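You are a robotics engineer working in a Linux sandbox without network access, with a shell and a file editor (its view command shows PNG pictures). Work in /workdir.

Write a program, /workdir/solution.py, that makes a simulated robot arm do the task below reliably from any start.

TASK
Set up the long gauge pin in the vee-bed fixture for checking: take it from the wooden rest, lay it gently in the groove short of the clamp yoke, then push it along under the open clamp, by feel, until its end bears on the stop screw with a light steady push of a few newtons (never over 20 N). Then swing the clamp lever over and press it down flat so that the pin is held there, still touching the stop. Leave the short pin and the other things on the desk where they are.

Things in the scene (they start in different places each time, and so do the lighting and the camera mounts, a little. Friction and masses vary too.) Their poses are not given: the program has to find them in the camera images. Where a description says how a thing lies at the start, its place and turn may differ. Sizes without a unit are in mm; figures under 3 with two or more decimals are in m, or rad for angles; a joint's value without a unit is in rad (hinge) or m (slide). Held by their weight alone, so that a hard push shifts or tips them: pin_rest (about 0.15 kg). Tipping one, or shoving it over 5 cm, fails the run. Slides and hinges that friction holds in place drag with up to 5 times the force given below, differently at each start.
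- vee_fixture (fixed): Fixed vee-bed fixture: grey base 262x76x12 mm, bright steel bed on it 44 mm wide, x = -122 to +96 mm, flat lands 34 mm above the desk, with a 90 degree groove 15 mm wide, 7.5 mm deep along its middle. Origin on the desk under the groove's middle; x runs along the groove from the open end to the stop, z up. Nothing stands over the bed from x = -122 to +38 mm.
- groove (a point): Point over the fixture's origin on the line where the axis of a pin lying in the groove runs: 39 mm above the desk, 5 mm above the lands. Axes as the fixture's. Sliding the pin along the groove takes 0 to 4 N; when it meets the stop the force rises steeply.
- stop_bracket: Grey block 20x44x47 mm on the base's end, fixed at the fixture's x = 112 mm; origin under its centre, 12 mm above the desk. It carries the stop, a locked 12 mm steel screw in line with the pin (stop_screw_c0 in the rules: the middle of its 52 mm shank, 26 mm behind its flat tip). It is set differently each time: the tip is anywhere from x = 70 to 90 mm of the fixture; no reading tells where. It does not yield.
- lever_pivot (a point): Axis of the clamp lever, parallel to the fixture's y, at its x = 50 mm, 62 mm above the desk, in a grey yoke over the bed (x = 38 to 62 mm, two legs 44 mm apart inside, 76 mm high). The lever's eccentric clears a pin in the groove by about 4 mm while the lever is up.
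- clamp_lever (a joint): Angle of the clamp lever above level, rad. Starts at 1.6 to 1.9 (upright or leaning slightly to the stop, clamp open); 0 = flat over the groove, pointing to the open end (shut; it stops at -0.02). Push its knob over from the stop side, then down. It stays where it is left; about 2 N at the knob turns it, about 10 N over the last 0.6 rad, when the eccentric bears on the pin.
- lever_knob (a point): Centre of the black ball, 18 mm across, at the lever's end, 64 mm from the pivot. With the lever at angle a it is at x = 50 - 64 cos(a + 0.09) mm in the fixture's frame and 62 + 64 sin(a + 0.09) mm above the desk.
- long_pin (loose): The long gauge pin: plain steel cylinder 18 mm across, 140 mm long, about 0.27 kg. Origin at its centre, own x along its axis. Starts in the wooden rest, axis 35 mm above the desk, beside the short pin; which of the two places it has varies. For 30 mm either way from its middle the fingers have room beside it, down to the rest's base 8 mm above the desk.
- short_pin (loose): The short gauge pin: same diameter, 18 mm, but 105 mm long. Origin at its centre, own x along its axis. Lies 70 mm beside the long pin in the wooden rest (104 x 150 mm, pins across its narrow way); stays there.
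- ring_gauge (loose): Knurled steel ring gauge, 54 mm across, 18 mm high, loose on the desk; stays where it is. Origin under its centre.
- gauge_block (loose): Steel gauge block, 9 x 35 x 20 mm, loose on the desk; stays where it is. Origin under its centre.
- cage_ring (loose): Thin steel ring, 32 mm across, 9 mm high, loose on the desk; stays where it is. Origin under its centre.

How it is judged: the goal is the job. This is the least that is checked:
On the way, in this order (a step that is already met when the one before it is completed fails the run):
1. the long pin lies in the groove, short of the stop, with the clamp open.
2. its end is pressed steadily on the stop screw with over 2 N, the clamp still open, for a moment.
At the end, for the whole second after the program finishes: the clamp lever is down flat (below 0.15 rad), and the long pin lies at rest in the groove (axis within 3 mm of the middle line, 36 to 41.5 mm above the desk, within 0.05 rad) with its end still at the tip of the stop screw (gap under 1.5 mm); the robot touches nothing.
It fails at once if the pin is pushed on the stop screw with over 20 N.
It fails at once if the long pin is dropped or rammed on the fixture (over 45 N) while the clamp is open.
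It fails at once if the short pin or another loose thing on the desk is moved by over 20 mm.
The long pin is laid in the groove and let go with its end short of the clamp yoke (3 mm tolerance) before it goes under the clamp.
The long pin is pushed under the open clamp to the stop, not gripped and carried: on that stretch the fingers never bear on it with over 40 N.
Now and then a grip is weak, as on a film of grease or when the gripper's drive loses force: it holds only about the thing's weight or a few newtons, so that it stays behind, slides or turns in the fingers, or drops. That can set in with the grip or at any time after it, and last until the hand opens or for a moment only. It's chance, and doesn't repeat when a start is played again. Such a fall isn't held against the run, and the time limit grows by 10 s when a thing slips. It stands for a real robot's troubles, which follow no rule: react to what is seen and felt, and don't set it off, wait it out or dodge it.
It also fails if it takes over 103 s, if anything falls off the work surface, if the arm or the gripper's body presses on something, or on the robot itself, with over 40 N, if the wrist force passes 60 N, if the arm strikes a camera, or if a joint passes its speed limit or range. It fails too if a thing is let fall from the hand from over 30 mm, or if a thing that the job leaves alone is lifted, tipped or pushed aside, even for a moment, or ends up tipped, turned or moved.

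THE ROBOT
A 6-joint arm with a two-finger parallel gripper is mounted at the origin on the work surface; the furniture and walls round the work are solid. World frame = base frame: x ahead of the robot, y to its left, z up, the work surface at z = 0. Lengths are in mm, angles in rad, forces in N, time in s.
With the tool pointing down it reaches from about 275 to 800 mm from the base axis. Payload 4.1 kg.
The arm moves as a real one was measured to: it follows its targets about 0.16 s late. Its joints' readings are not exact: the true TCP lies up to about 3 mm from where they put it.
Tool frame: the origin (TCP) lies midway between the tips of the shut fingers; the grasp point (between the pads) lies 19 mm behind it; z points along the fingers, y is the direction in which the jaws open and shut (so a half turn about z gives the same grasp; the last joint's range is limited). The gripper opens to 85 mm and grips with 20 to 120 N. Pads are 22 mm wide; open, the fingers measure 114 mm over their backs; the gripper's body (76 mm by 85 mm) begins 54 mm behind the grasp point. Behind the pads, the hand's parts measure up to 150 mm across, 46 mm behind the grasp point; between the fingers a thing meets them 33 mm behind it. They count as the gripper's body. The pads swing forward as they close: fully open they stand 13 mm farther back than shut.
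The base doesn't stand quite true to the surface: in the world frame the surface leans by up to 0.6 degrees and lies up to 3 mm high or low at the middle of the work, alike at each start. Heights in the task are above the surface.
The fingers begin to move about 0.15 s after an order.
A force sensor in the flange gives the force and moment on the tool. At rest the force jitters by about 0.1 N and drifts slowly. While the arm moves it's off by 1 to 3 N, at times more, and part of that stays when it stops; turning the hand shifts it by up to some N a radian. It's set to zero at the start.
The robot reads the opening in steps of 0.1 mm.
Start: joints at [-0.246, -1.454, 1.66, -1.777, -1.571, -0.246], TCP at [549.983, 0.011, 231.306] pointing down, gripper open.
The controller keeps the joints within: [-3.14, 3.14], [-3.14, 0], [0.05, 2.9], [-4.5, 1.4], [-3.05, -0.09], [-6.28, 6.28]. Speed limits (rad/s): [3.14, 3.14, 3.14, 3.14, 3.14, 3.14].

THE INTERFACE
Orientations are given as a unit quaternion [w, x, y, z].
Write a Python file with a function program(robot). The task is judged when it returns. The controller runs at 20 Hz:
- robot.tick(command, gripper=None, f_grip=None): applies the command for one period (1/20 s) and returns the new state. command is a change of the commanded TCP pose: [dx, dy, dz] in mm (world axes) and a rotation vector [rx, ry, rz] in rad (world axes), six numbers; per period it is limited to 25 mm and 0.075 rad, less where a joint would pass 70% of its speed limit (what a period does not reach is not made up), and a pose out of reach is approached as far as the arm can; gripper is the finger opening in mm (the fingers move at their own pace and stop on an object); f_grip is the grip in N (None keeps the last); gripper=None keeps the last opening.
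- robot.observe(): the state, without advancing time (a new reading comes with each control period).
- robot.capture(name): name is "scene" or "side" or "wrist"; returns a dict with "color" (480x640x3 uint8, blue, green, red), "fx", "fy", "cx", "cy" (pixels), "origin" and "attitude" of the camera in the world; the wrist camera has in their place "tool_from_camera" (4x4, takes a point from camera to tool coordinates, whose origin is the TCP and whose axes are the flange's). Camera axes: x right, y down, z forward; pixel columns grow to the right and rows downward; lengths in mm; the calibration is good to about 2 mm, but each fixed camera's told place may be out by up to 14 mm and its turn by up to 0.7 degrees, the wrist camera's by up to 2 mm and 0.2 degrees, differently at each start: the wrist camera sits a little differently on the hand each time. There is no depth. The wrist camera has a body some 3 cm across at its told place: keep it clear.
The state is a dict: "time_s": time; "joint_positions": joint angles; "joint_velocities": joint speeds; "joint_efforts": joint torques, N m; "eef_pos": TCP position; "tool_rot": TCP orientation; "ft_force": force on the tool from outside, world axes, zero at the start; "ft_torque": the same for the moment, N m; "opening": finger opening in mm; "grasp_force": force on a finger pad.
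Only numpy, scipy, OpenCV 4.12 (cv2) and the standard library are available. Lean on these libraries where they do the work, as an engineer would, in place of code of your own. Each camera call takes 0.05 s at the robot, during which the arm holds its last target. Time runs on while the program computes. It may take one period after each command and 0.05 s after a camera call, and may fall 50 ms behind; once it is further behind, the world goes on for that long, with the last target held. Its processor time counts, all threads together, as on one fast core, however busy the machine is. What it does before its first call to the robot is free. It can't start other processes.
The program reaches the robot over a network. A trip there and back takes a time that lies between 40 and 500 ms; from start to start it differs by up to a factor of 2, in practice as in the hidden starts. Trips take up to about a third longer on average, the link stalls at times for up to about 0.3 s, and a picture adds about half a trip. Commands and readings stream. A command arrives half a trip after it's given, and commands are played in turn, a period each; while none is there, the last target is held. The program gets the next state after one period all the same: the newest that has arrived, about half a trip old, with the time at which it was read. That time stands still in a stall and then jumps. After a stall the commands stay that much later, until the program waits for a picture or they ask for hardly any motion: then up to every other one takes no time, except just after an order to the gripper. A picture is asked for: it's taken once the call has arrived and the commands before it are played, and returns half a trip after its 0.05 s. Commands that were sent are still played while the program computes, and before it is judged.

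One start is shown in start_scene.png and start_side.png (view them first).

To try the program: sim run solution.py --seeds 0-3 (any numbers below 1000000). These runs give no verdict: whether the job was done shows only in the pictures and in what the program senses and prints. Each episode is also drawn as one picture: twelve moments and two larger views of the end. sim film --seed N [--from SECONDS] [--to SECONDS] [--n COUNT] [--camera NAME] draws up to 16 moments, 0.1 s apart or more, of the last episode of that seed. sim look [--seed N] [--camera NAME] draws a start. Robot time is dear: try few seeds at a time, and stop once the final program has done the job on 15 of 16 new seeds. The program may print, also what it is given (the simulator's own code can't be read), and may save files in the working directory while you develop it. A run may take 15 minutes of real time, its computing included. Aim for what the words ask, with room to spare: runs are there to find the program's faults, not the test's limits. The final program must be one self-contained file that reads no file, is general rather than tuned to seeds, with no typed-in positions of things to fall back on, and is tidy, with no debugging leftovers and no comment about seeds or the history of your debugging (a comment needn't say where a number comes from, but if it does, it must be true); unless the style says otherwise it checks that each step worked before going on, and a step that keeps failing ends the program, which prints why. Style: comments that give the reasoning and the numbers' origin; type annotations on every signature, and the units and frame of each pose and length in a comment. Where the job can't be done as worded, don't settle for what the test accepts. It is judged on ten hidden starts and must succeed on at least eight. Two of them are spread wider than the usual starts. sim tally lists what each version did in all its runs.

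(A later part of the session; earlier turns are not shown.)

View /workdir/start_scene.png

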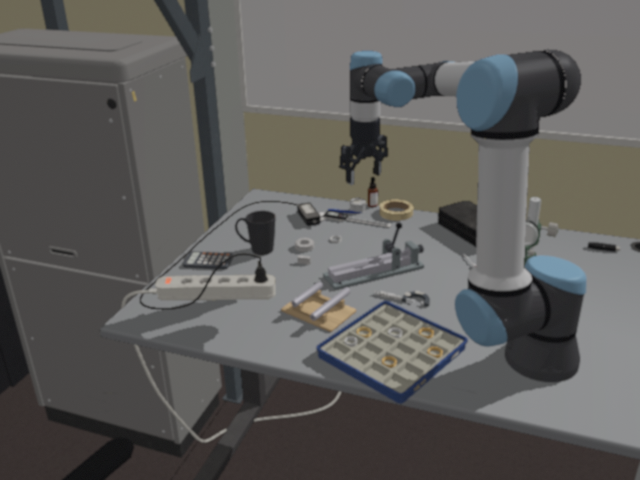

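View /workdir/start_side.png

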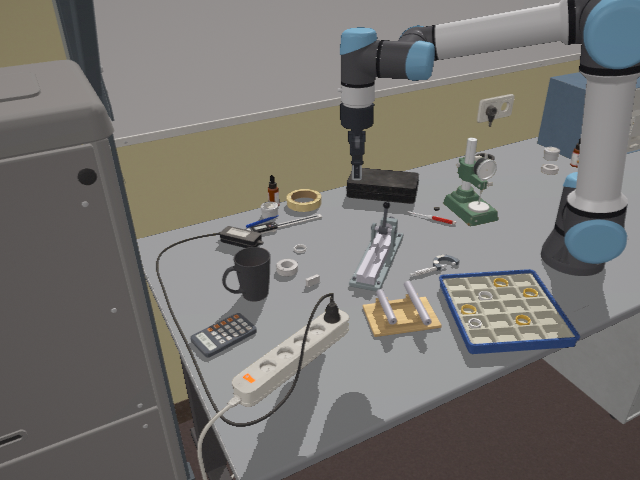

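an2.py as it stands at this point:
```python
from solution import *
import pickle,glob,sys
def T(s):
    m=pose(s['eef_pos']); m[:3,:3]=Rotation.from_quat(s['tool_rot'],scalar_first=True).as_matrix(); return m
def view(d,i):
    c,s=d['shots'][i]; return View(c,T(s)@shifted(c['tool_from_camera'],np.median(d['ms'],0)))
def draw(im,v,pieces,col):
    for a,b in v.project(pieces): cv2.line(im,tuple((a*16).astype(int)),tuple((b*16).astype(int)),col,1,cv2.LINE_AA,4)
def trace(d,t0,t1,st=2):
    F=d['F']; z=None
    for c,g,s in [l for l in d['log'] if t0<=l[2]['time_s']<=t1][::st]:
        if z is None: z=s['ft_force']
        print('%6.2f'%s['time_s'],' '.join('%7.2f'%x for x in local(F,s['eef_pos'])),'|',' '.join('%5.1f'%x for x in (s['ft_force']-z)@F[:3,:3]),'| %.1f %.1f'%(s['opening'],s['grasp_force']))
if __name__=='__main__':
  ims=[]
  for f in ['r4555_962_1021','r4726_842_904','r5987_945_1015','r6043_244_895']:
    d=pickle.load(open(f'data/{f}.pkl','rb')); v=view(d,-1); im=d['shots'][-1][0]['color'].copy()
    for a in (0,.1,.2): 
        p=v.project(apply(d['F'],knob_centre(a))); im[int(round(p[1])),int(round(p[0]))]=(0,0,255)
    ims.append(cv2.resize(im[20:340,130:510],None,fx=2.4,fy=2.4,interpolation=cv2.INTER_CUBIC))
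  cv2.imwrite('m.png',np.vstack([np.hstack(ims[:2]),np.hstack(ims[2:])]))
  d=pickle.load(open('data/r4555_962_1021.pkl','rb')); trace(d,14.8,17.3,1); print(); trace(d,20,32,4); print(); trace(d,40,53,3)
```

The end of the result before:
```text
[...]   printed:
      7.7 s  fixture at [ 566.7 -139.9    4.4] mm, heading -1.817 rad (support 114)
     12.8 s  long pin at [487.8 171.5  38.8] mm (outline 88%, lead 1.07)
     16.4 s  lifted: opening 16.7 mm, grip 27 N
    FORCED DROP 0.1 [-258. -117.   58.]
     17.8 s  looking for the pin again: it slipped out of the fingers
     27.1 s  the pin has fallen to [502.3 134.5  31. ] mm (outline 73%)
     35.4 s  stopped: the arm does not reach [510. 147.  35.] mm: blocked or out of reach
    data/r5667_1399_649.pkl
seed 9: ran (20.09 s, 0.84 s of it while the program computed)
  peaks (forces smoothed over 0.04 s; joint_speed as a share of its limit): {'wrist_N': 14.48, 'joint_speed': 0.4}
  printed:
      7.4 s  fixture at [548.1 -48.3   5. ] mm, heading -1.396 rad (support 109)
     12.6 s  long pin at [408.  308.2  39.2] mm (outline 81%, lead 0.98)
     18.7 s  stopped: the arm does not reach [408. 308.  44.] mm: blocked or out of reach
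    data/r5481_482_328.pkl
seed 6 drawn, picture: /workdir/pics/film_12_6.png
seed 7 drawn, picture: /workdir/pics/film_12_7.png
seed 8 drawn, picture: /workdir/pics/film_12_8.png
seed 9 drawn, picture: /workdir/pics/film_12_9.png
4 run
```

```bash
cd /workdir; python3 -c "
from an2 import *
L=lambda n:pickle.load(open(f'data/{n}.pkl','rb'))
d=L('r5481_482_328'); trace(d,14.6,17,2); print()
d=L('r5752_1069_1501'); trace(d,65.5,70,3); print(); trace(d,28,34,3);print()
d=L('r5667_1399_649'); trace(d,28.5,34,3); print()
d=L('r5888_51_871'); trace(d,17.2,18.6,1); trace(d,27,32,3)
ims=[]
for n in('r5888_51_871','r5752_1069_1501','r5667_1399_649'):
    d=L(n); print(n,len(d['shots']),[round(s[1]['time_s'],1) for s in d['shots']]); ims+=[s[0]['color'] for s in d['shots'][8:]]
ims=[cv2.resize(i,(480,360),interpolation=cv2.INTER_AREA) for i in ims]
while len(ims)%4: ims.append(ims[0]*0)
cv2.imwrite('m.png',np.vstack([np.hstack(ims[i:i+4]) for i in range(0,len(ims),4)]))
"; sim film --seed 6 --from 17.4 --to 24 --n 12 --camera side
```

View /workdir/m.png

View /workdir/pics/film_12_9.png

```text
 14.63 -375.31  -75.88   31.78 |   0.0   0.0   0.0 | 36.1 0.0
 14.74 -375.32  -75.85   31.77 |   0.2  -0.0   0.1 | 36.1 0.0
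 14.85 -375.30  -75.88   31.73 |  -0.0   0.2   0.1 | 36.1 0.0
 14.94 -375.31  -75.85   31.76 |   0.2   0.0   0.0 | 36.1 0.0
 15.04 -375.31  -75.87   31.75 |   0.2  -0.0  -0.0 | 36.1 0.0
 15.14 -375.29  -75.84   31.77 |  -0.1   0.2  -0.2 | 28.9 0.0
 15.24 -375.32  -75.73   31.86 |   0.5  -0.8   2.1 | 16.7 27.0
 15.34 -375.29  -75.75   31.86 |   0.4  -0.1   1.3 | 16.7 27.0
 15.44 -375.30  -75.76   31.85 |   0.4  -0.1   1.5 | 16.7 27.0
 15.54 -375.32  -75.77   31.87 |   0.3   0.1   1.1 | 16.7 26.9
 15.64 -375.24  -75.95   32.28 |   0.4   0.6  -2.6 | 16.7 26.5
 15.74 -375.26  -76.02   34.54 |  -0.3   0.4  -2.5 | 16.7 24.8
 15.83 -375.31  -75.77   37.43 |  -0.5  -2.3   5.6 | 16.2 24.1
 15.94 -375.53  -75.60   39.65 |  -0.5  -6.3  13.5 | 14.9 19.6
 16.04 -375.53  -75.58   40.18 |  -0.3  -5.0  11.4 | 14.8 14.9
 16.14 -375.53  -75.60   40.26 |  -0.7  -4.5  10.9 | 14.8 13.9
 16.23 -375.53  -75.59   40.31 |  -0.6  -4.4  10.5 | 14.8 13.6
 16.34 -375.51  -75.59   40.31 |  -0.5  -4.4  10.8 | 14.8 13.5
 16.44 -375.51  -75.60   40.32 |  -0.5  -4.3  10.8 | 14.8 13.5
 16.54 -375.51  -75.60   40.30 |  -0.4  -4.1  10.9 | 14.8 13.5
 16.64 -375.52  -75.59   40.31 |  -0.7  -4.6  10.5 | 14.8 13.5
 16.74 -375.51  -75.60   40.31 |  -0.5  -4.2  10.6 | 14.8 13.5
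 16.83 -375.52  -75.60   40.32 |  -0.7  -4.3  10.6 | 14.8 13.5
 16.93 -375.52  -75.59   40.32 |  -0.4  -4.3  10.7 | 14.8 13.5

 65.56    0.71    0.46   93.38 |   0.0   0.0   0.0 | 0.0 3.6
 65.71   -0.75    0.46   90.56 |  -0.4  -0.3  -0.5 | 0.0 3.5
 65.85   -1.94    0.45   88.05 |  -1.2   0.2  -0.6 | 0.0 3.5
 66.01   -2.97    0.44   85.59 |  -1.2  -0.4  -1.2 | 0.0 3.5
 66.16   -3.38    0.44   83.57 |   1.5   0.9  -2.9 | 0.0 3.2
 66.30   -3.76    0.44   81.97 |   3.1   1.1  -3.5 | 0.0 3.1
 66.45   -4.15    0.43   80.53 |   4.6   0.9  -4.0 | 0.0 3.3
 66.60   -4.39    0.41   79.31 |   4.3   1.0  -3.8 | 0.0 3.3
 66.76   -4.50    0.36   78.71 |   4.7   0.7  -4.2 | 0.0 3.1
 66.90   -4.52    0.34   78.56 |   5.2   0.6  -4.8 | 0.0 2.8
 67.06   -4.53    0.34   78.42 |   4.8   0.8  -4.9 | 0.0 2.8
 67.20   -4.54    0.31   78.28 |   4.7   0.6  -5.1 | 0.0 2.8
 67.35   -4.59    0.31   78.13 |   4.8   0.4  -4.8 | 0.0 2.8
 67.50   -4.57    0.32   77.97 |   4.5   0.3  -4.9 | 0.0 2.8
 67.65   -4.58    0.32   77.83 |   4.3   0.8  -4.9 | 0.0 2.8
 67.80   -4.60    0.34   77.68 |   4.4   0.7  -4.9 | 0.0 2.7
 67.95   -4.58    0.33   77.52 |   4.6   0.9  -5.1 | 0.0 2.8
 68.11   -4.61    0.31   77.38 |   4.4   0.3  -5.0 | 0.0 2.8
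 68.26   -4.62    0.34   77.25 |   4.3   0.5  -4.7 | 0.0 2.7
 68.40   -4.64    0.35   77.08 |   4.3   0.6  -5.1 | 0.0 2.7
 68.55   -4.66    0.35   76.97 |   3.8   0.8  -4.7 | 0.0 2.7
 68.71   -4.69    0.32   76.78 |   3.8   0.6  -4.7 | 0.0 2.7
 68.86   -4.67    0.32   76.61 |   4.0   0.5  -4.8 | 0.0 2.7
 69.01   -4.69    0.35   76.50 |   3.7   0.7  -4.6 | 0.0 2.7
 69.16   -4.70    0.36   76.33 |   3.5   0.8  -4.9 | 0.0 2.7
 69.31   -4.70    0.35   76.21 |   3.6   0.8  -4.7 | 0.0 2.6
 69.45   -4.73    0.31   76.01 |   3.6   0.7  -4.8 | 0.0 2.7
 69.60   -4.69    0.32   75.87 |   3.6   0.7  -5.0 | 0.0 2.6
 69.75   -4.71    0.36   75.74 |   3.5   0.9  -4.9 | 0.0 2.6
 69.89   -4.74    0.35   75.61 |   3.5   0.9  -4.9 | 0.0 2.6

 28.01 -210.07  -47.48  134.22 |   0.0   0.0   0.0 | 84.9 0.0
 28.16 -209.78  -47.82  132.70 |  -0.2  -0.3   1.0 | 75.0 0.0
 28.30 -207.48  -50.74  120.65 |  -1.6   1.2   1.8 | 54.9 0.0
 28.46 -202.32  -57.76   93.22 |   0.0  -1.0   0.2 | 36.1 0.0
 28.60 -197.34  -64.72   67.27 |  -0.7  -0.3  -1.0 | 36.1 0.0
 28.76 -194.15  -69.39   50.65 |   0.2   0.1   0.3 | 36.1 0.0
 28.89 -193.57  -70.09   44.13 |  -0.1  -0.1   0.9 | 36.1 0.0
 29.05 -193.38  -70.19   32.22 |  -0.2   0.1   1.0 | 36.1 0.0
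 29.20 -193.31  -70.26   19.08 |  -0.7  -0.1   0.1 | 36.1 0.0
 29.35 -193.27  -70.36   11.08 |  -0.0   0.3   0.3 | 36.1 0.0
 29.51 -193.25  -70.27    9.15 |  -0.4   0.4   0.5 | 36.1 0.0
 29.66 -193.28  -70.26    8.90 |   0.4   0.1   0.5 | 36.1 0.0
 29.79 -193.29  -70.26    8.86 |   0.0   0.0   0.4 | 36.1 0.0
 29.96 -193.28  -70.24    8.87 |  -0.0   0.2   0.4 | 36.1 0.0
 30.10 -193.30  -70.25    8.83 |  -0.3  -0.2   0.4 | 36.1 0.0
 30.25 -193.27  -70.24    8.43 |  -0.1  -0.0   0.6 | 36.1 0.0
 30.40 -193.27  -70.25    7.87 |   0.0   0.0   0.4 | 36.1 0.0
 30.56 -193.27  -70.23    7.36 |  -0.1  -0.1   0.6 | 36.1 0.0
 30.70 -193.29  -70.23    6.87 |  -0.6  -0.3   0.7 | 36.1 0.0
 30.86 -193.27  -70.24    6.31 |  -0.2  -0.1   0.5 | 36.1 0.0
 31.01 -193.27  -70.25    5.78 |  -0.2  -0.1   0.3 | 36.1 0.0
 31.14 -193.27  -70.24    5.36 |  -0.3   0.0   0.4 | 36.1 0.0
 31.31 -193.27  -70.23    4.77 |  -0.2  -0.1   0.6 | 36.1 0.0
 31.46 -193.26  -70.23    4.27 |  -0.1   0.2   0.4 | 36.1 0.0
 31.61 -193.26  -70.24    3.73 |   0.1   0.0   0.7 | 36.1 0.0
 31.76 -193.25  -70.22    3.24 |   0.0   0.2   0.6 | 36.1 0.0
 31.90 -193.24  -70.24    2.74 |   0.0   0.2   0.4 | 36.1 0.0
 32.05 -193.27  -70.24    2.20 |  -0.2  -0.1   0.6 | 36.1 0.0
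 32.19 -193.27  -70.26    1.93 |  -0.3  -0.1   0.7 | 36.1 0.0
 32.35 -193.25  -70.23    1.87 |  -0.0   0.2   0.7 | 36.1 0.0
 32.51 -193.26  -70.22    1.86 |   0.1  -0.2   0.5 | 36.1 0.0
 32.65 -193.27  -70.23    1.85 |  -0.3  -0.0   0.8 | 36.1 0.0
 32.79 -193.25  -70.25    1.85 |   0.3   1.3   7.8 | 16.8 26.6
 32.96 -193.25  -70.15    1.93 |   0.1   0.0   1.5 | 16.8 27.0
 33.11 -193.24  -70.15    1.93 |  -0.2   0.4   1.6 | 16.8 27.0
 33.26 -193.22  -70.46    2.27 |   0.1   0.0  -2.9 | 16.8 26.6
 33.40 -193.26  -70.50    5.82 |  -0.2   0.5  -3.4 | 16.8 26.6
 33.55 -193.25  -70.41    8.89 |   0.1   0.3  -3.4 | 16.8 26.6
 33.71 -193.26  -70.46    9.49 |   0.0   0.0  -3.9 | 16.8 26.6
 33.85 -193.27  -70.49    9.57 |   0.3   0.1  -3.4 | 16.8 26.6

 28.52 -264.89 -124.71   43.31 |   0.0   0.0   0.0 | 36.1 0.0
 28.67 -264.84 -124.81   33.01 |   0.1  -0.4   0.6 | 36.1 0.0
 28.82 -264.80 -124.86   29.55 |   0.3  -0.5   0.6 | 36.1 0.0
 28.97 -264.82 -124.80   29.02 |   0.3  -0.6   1.2 | 36.1 0.0
 29.12 -264.83 -124.83   28.92 |   0.6  -0.7   1.0 | 36.1 0.0
 29.27 -264.81 -124.82   28.91 |   0.5  -0.7   0.9 | 36.1 0.0
 29.41 -264.83 -124.77   28.92 |   0.4  -0.3   1.2 | 36.1 0.0
 29.56 -264.82 -124.79   28.56 |   0.6  -0.3   1.0 | 36.1 0.0
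 29.71 -264.81 -124.79   27.98 |   0.7  -0.5   1.1 | 36.1 0.0
 29.86 -264.84 -124.79   27.41 |   1.1  -0.3   1.1 | 36.1 0.0
 30.02 -264.82 -124.79   26.81 |   1.0  -0.4   1.4 | 36.1 0.0
 30.16 -264.81 -124.79   26.27 |   0.7  -0.2   1.4 | 36.1 0.0
 30.31 -264.81 -124.79   25.67 |   0.6  -0.4   1.4 | 36.1 0.0
 30.47 -264.83 -124.81   25.07 |   0.6  -0.3   1.5 | 36.1 0.0
 30.62 -264.81 -124.79   24.49 |   0.4  -0.2   1.4 | 36.1 0.0
 30.76 -264.82 -124.78   23.98 |   0.5  -0.2   1.0 | 36.1 0.0
 30.91 -264.82 -124.79   23.39 |   0.4  -0.3   1.0 | 36.1 0.0
 31.07 -264.82 -124.81   22.79 |   0.6  -0.3   1.0 | 36.1 0.0
 31.22 -264.80 -124.80   22.23 |   0.5  -0.3   1.0 | 36.1 0.0
 31.36 -264.81 -124.81   21.99 |   0.6  -0.2   1.2 | 36.1 0.0
 31.51 -264.82 -124.79   21.93 |   0.4  -0.1   1.0 | 36.1 0.0
 31.67 -264.79 -124.78   21.93 |   0.5  -0.3   0.9 | 36.1 0.0
 31.82 -264.81 -124.80   21.92 |   0.5  -0.2   1.1 | 31.3 0.0
 31.97 -264.81 -124.75   22.00 |   0.8  -0.5   2.5 | 16.7 26.9
 32.12 -264.81 -124.75   21.99 |   0.6  -0.4   2.4 | 16.7 26.9
 32.27 -264.82 -124.74   21.97 |   0.5  -0.0   1.2 | 17.4 9.4
 32.42 -264.79 -124.90   23.05 |   1.0  -0.2  -0.5 | 17.5 8.5
 32.57 -264.83 -124.80   27.33 |   0.4  -0.5   0.7 | 17.5 4.1
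 32.72 -264.93 -124.49   29.79 |   0.7  -0.6   6.5 | 15.6 8.5
 32.87 -264.99 -124.32   30.40 |   0.6  -0.4   7.6 | 15.0 8.6
 33.01 -264.98 -124.32   30.50 |   0.7  -1.0   7.9 | 14.9 8.6
 33.17 -264.98 -124.31   30.52 |   0.8  -0.5   8.0 | 14.9 8.6
 33.31 -264.99 -124.30   30.53 |   0.9  -0.5   8.0 | 14.9 8.6
 33.47 -264.98 -124.32   30.50 |   0.6  -0.8   8.0 | 14.9 8.6
 33.62 -264.98 -124.34   30.50 |   0.6  -0.6   8.0 | 14.9 8.6
 33.76 -264.98 -124.32   30.51 |   1.0  -0.6   8.1 | 14.9 8.6
 33.91 -264.98 -124.34   30.48 |   0.8  -0.8   8.1 | 14.9 8.6

 17.23 -228.73 -185.27   39.09 |   0.0   0.0   0.0 | 16.7 26.4
 17.27 -228.73 -185.25   39.09 |  -0.1   0.4   0.1 | 16.7 26.4
 17.32 -228.75 -185.29   39.09 |  -0.1   0.4  -0.1 | 16.7 26.4
 17.38 -228.73 -185.26   39.09 |  -0.0   0.2   0.3 | 16.7 26.4
 17.43 -228.71 -185.28   39.11 |  -0.1   0.3  -0.4 | 16.7 26.4
 17.46 -228.72 -185.33   39.23 |   0.1   0.4  -0.4 | 16.7 26.4
 17.52 -228.68 -185.41   40.52 |   0.1   0.4  -1.2 | 16.7 26.4
 17.57 -228.66 -185.41   42.37 |  -0.3   0.6  -1.2 | 16.7 26.4
 17.62 -228.69 -185.36   46.20 |  -0.5  -0.1  -0.9 | 16.7 26.4
 17.68 -228.74 -185.23   50.54 |  -0.5   0.1  -0.6 | 16.7 26.4
 17.73 -228.76 -185.15   53.20 |  -0.2   0.4   0.6 | 16.7 26.4
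 17.78 -228.69 -184.88   55.81 |  -0.6   0.3   0.9 | 16.7 26.4
 17.83 -228.46 -184.33   57.03 |  -0.2  -0.1   0.2 | 16.7 26.4
 17.88 -227.97 -183.15   57.68 |  -0.4  -0.1   1.8 | 18.1 0.7
 17.93 -227.15 -181.01   58.15 |  -0.0  -0.5   2.6 | 21.8 0.0
 17.98 -226.17 -178.63   58.33 |  -0.1  -0.9   2.8 | 22.0 0.0
 18.03 -224.34 -174.28   58.48 |  -0.6  -0.6   2.8 | 20.6 0.0
 18.06 -223.40 -172.03   58.56 |  -0.6  -0.5   3.4 | 17.3 0.0
 18.12 -220.42 -165.13   58.61 |  -0.1  -0.0   2.9 | 14.5 0.0
 18.18 -217.68 -159.05   58.62 |   0.4  -0.3   3.1 | 14.5 0.0
 18.23 -214.58 -152.30   58.64 |   0.1  -0.7   2.3 | 14.5 0.0
 18.27 -211.07 -144.93   58.66 |  -0.0  -0.4   2.6 | 14.5 0.0
 18.32 -207.23 -137.20   58.68 |   0.6   0.1   2.3 | 14.5 0.0
 18.38 -203.97 -130.89   58.66 |   0.8   0.9   2.6 | 14.5 0.0
 18.42 -202.12 -127.47   58.60 |   0.6   1.0   3.0 | 14.5 0.0
 18.47 -200.75 -124.97   58.58 |   0.3   0.3   2.7 | 20.4 0.0
 18.52 -199.89 -123.44   58.53 |  -0.1   0.3   3.1 | 29.0 0.0
 18.57 -199.56 -122.76   58.53 |   0.4  -0.0   2.9 | 35.3 0.0
 27.02  318.47  -88.54   53.76 |   0.0   0.0   0.0 | 36.1 0.0
 27.17  318.57  -87.47   46.20 |  -0.0   0.5   1.3 | 36.1 0.0
 27.31  318.60  -87.31   34.88 |   0.3  -0.1   1.4 | 36.1 0.0
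 27.44  318.54  -87.37   23.21 |   0.2  -0.1  -0.0 | 36.1 0.0
 27.61  318.46  -87.48   14.78 |  -0.3   0.4   0.3 | 36.1 0.0
 27.77  318.49  -87.42   13.21 |   0.2  -0.1   0.7 | 36.1 0.0
 27.92  318.51  -87.38   13.02 |   0.1  -0.3   0.5 | 36.1 0.0
 28.07  318.51  -87.39   12.99 |  -0.2  -0.5   0.3 | 36.1 0.0
 28.21  318.53  -87.38   13.00 |  -0.0  -0.3   0.4 | 36.1 0.0
 28.37  318.53  -87.37   12.81 |  -0.4   0.0   0.7 | 36.1 0.0
 28.50  318.53  -87.41   12.33 |   0.0  -0.3   0.3 | 36.1 0.0
 28.66  318.54  -87.38   11.76 |  -0.1  -0.4   0.1 | 36.1 0.0
 28.81  318.52  -87.39   11.22 |   0.3  -0.2   0.4 | 36.1 0.0
 28.96  318.54  -87.39   10.69 |   0.0  -0.4  -0.3 | 36.1 0.0
 29.12  318.52  -87.40   10.11 |   0.2  -0.3   0.2 | 36.1 0.0
 29.26  318.53  -87.39    9.60 |   0.4  -0.3   0.3 | 36.1 0.0
 29.40  318.54  -87.39    9.10 |   0.2  -0.3   0.3 | 36.1 0.0
 29.56  318.50  -87.39    8.53 |   0.1  -0.2   0.5 | 36.1 0.0
 29.72  318.53  -87.39    7.98 |   0.5   0.0   0.2 | 36.1 0.0
 29.86  318.53  -87.41    7.47 |   0.3  -0.3   0.5 | 36.1 0.0
 30.02  318.54  -87.39    6.91 |   0.2  -0.1   0.6 | 36.1 0.0
 30.16  318.51  -87.42    6.37 |   0.1  -0.2   0.7 | 36.1 0.0
 30.31  318.51  -87.39    6.07 |   0.4  -0.3   0.5 | 36.1 0.0
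 30.46  318.51  -87.39    6.00 |   0.1   0.0   0.6 | 36.1 0.0
 30.62  318.51  -87.39    5.98 |   0.1  -0.2   0.6 | 36.1 0.0
 30.76  318.53  -87.38    6.00 |   0.3  -0.3   0.7 | 34.6 0.0
 30.84  319.36  -87.26    6.48 |   6.5  -1.1   6.6 | 22.7 3.3
 31.07  318.81  -87.04    6.78 |  -3.5  -3.1  12.5 | 14.8 12.9
 31.21  318.81  -87.06    6.77 |  -3.3  -2.9  12.6 | 14.8 12.8
 31.36  318.83  -87.02    6.85 |  -2.5  -1.2   8.1 | 14.8 11.0
 31.52  318.50  -87.41    8.71 |   0.8  -0.8  -0.4 | 14.5 0.0
 31.67  318.51  -87.35   12.64 |  -0.4  -0.1  -1.0 | 14.5 0.2
 31.81  318.51  -87.38   13.75 |   0.2  -0.6  -0.6 | 19.2 0.0
 31.96  318.51  -87.38   13.95 |   0.1  -0.5  -0.4 | 35.9 0.0
r5888_51_871 19 [0.2, 2.0, 5.2, 6.8, 8.1, 10.4, 11.9, 13.3, 21.9, 24.4, 25.9, 34.2, 35.5, 38.3, 41.1, 42.5, 45.5, 48.5, 49.9]
r5752_1069_1501 11 [0.2, 1.8, 5.1, 6.6, 8.0, 10.5, 12.3, 13.6, 22.8, 26.2, 27.6]
r5667_1399_649 11 [0.2, 1.8, 5.0, 6.5, 7.7, 10.1, 11.5, 12.8, 22.1, 25.6, 27.1]
picture: /workdir/pics/part_0_6.png
```

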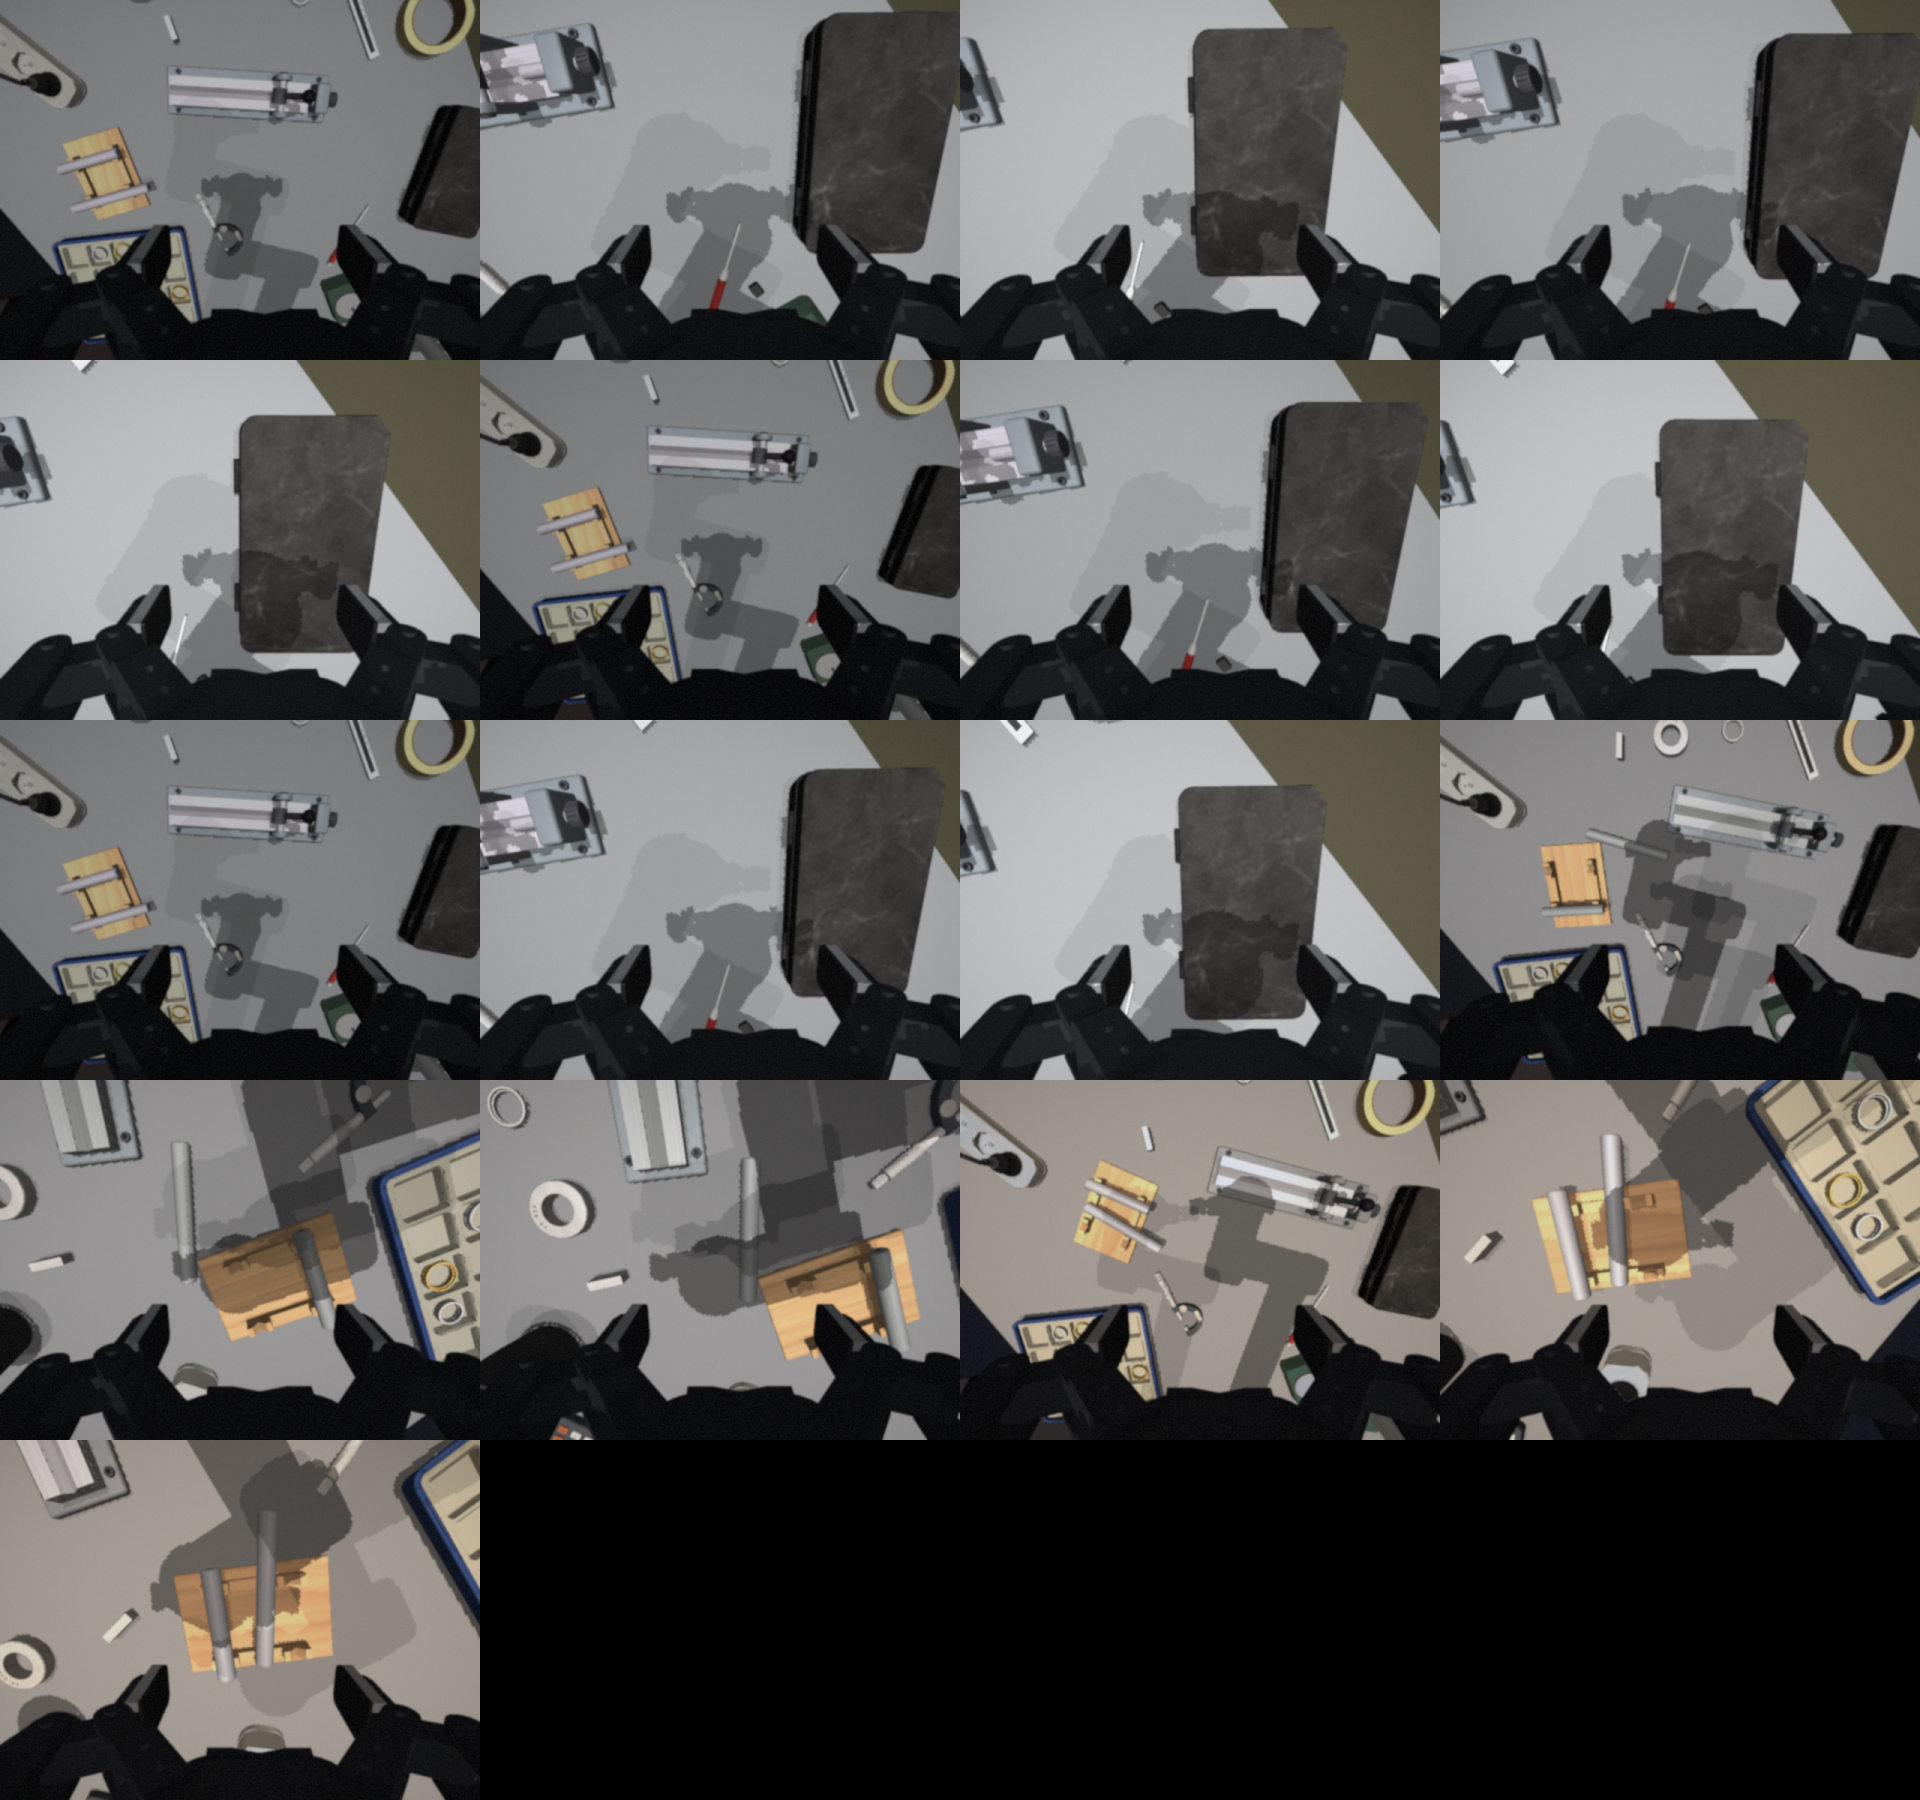

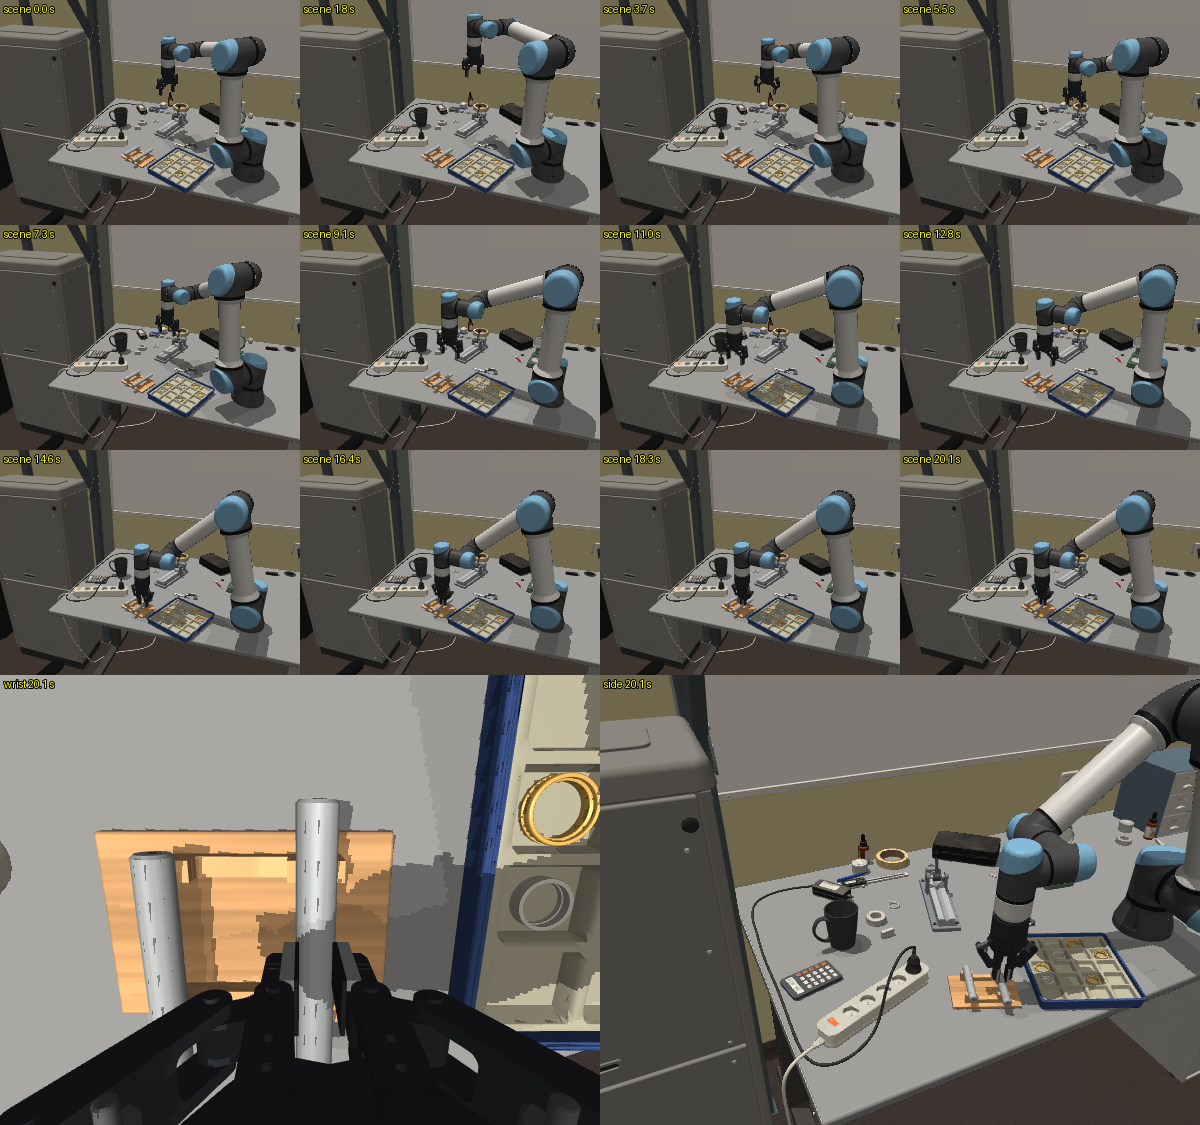

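```bash
cd /workdir; python3 -c "
from an2 import *
L=lambda n:pickle.load(open(f'data/{n}.pkl','rb'))
d=L('r5752_1069_1501'); trace(d,69.5,73,5)
ims=[]
for n in('r5888_51_871','r5752_1069_1501','r5667_1399_649'):
    d=L(n); dz=d['F'][2,3]; now=view(d,8); r=search_fallen_pin(now,view(d,1),dz); vs=[view(d,9),view(d,10)]
    h=search_pin_heights(r,now,vs,dz); p,sh=fit_pin(h,[5,5,4,.05,.05,1e-3],vs)
    print(r[:3,3],h[:3,3],h[2,0],p[:3,3],p[2,0],sh,pin_evidence(vs,p[None,:3,3],p[None,:3,0]),[pin_evidence([v],r[None,:3,3],r[None,:3,0]) for v in (now,view(d,1))])
    for i,v in zip((9,10),vs):
        im=cv2.resize(d['shots'][i][0]['color'],None,fx=3,fy=3,interpolation=cv2.INTER_CUBIC)
        for q in v.project(pin_outline(p[:3,3],p[:3,0],140,v.eye)).reshape(-1,2): cv2.circle(im,tuple(np.round(q*3+1).astype(int)),1,(0,0,255),-1)
        c=(v.project(p[:3,3])*3).astype(int); ims.append(cv2.getRectSubPix(im,(300,800),(float(c[0]),float(c[1]))))
cv2.imwrite('m.png',np.hstack(ims))
"
```

View /workdir/m.png

```text
 69.50   -4.70    0.33   75.97 |   0.0   0.0   0.0 | 0.0 2.6
 69.75   -4.71    0.36   75.74 |  -0.6  -0.2  -0.0 | 0.0 2.6
 70.01   -4.74    0.33   75.48 |  -0.8  -0.5   0.2 | 0.0 2.6
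 70.25   -4.78    0.32   75.22 |  -1.1  -0.3   0.2 | 0.0 2.6
 70.51   -4.81    0.35   74.96 |  -1.3  -0.2   0.3 | 0.0 2.6
 70.76   -4.75    0.34   74.71 |  -0.8  -0.3   0.2 | 0.0 2.6
 71.00   -4.76    0.37   74.54 |  -1.3  -0.6   1.4 | 0.0 3.2
 71.26   -4.78    0.41   74.41 |  -1.4  -1.1   2.5 | 0.0 3.7
 71.50   -4.77    0.44   74.33 |  -1.9  -1.8   3.5 | 0.0 4.1
 71.76   -4.76    0.45   74.28 |  -1.7  -1.6   4.2 | 0.0 4.3
 72.00   -4.75    0.48   74.27 |  -1.8  -1.3   4.4 | 0.0 4.4
 72.26   -4.76    0.47   74.26 |  -1.5  -2.2   4.9 | 0.0 4.6
 72.50   -4.76    0.49   74.25 |  -1.6  -2.1   4.9 | 0.0 4.6
 72.76   -4.76    0.50   74.24 |  -1.7  -2.3   5.1 | 0.0 4.7
 72.99   -4.77    0.47   74.22 |  -1.6  -2.1   5.5 | 0.0 4.8
[ 479.07281447 -301.17885514   32.97934346] [ 483.42221182 -317.26888723   11.8116985 ] -0.013672359387037408 [ 483.38708225 -318.1278252    14.32740266] 0.0036382609068242667 0.545424739519755 [1.26206766] [array([1.47967247]), array([1.30798489])]
[541.99971857  94.39023292  14.51811367] [541.97996986  96.08304707  10.54451328] -0.0 [541.08816706  95.88251198  10.71024813] 0.019529519200181953 0.6084338823954264 [1.37636611] [array([1.32429979]), array([0.1148129])]
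[502.00612053 139.3166418   15.65861972] [502.93335823 133.42361556  29.26209393] -0.04437380080882125 [502.33090965 134.46744654  31.00559663] 0.015192806749034836 0.7256208260854086 [1.58300522] [array([1.44230492]), array([0.30191679])]
```

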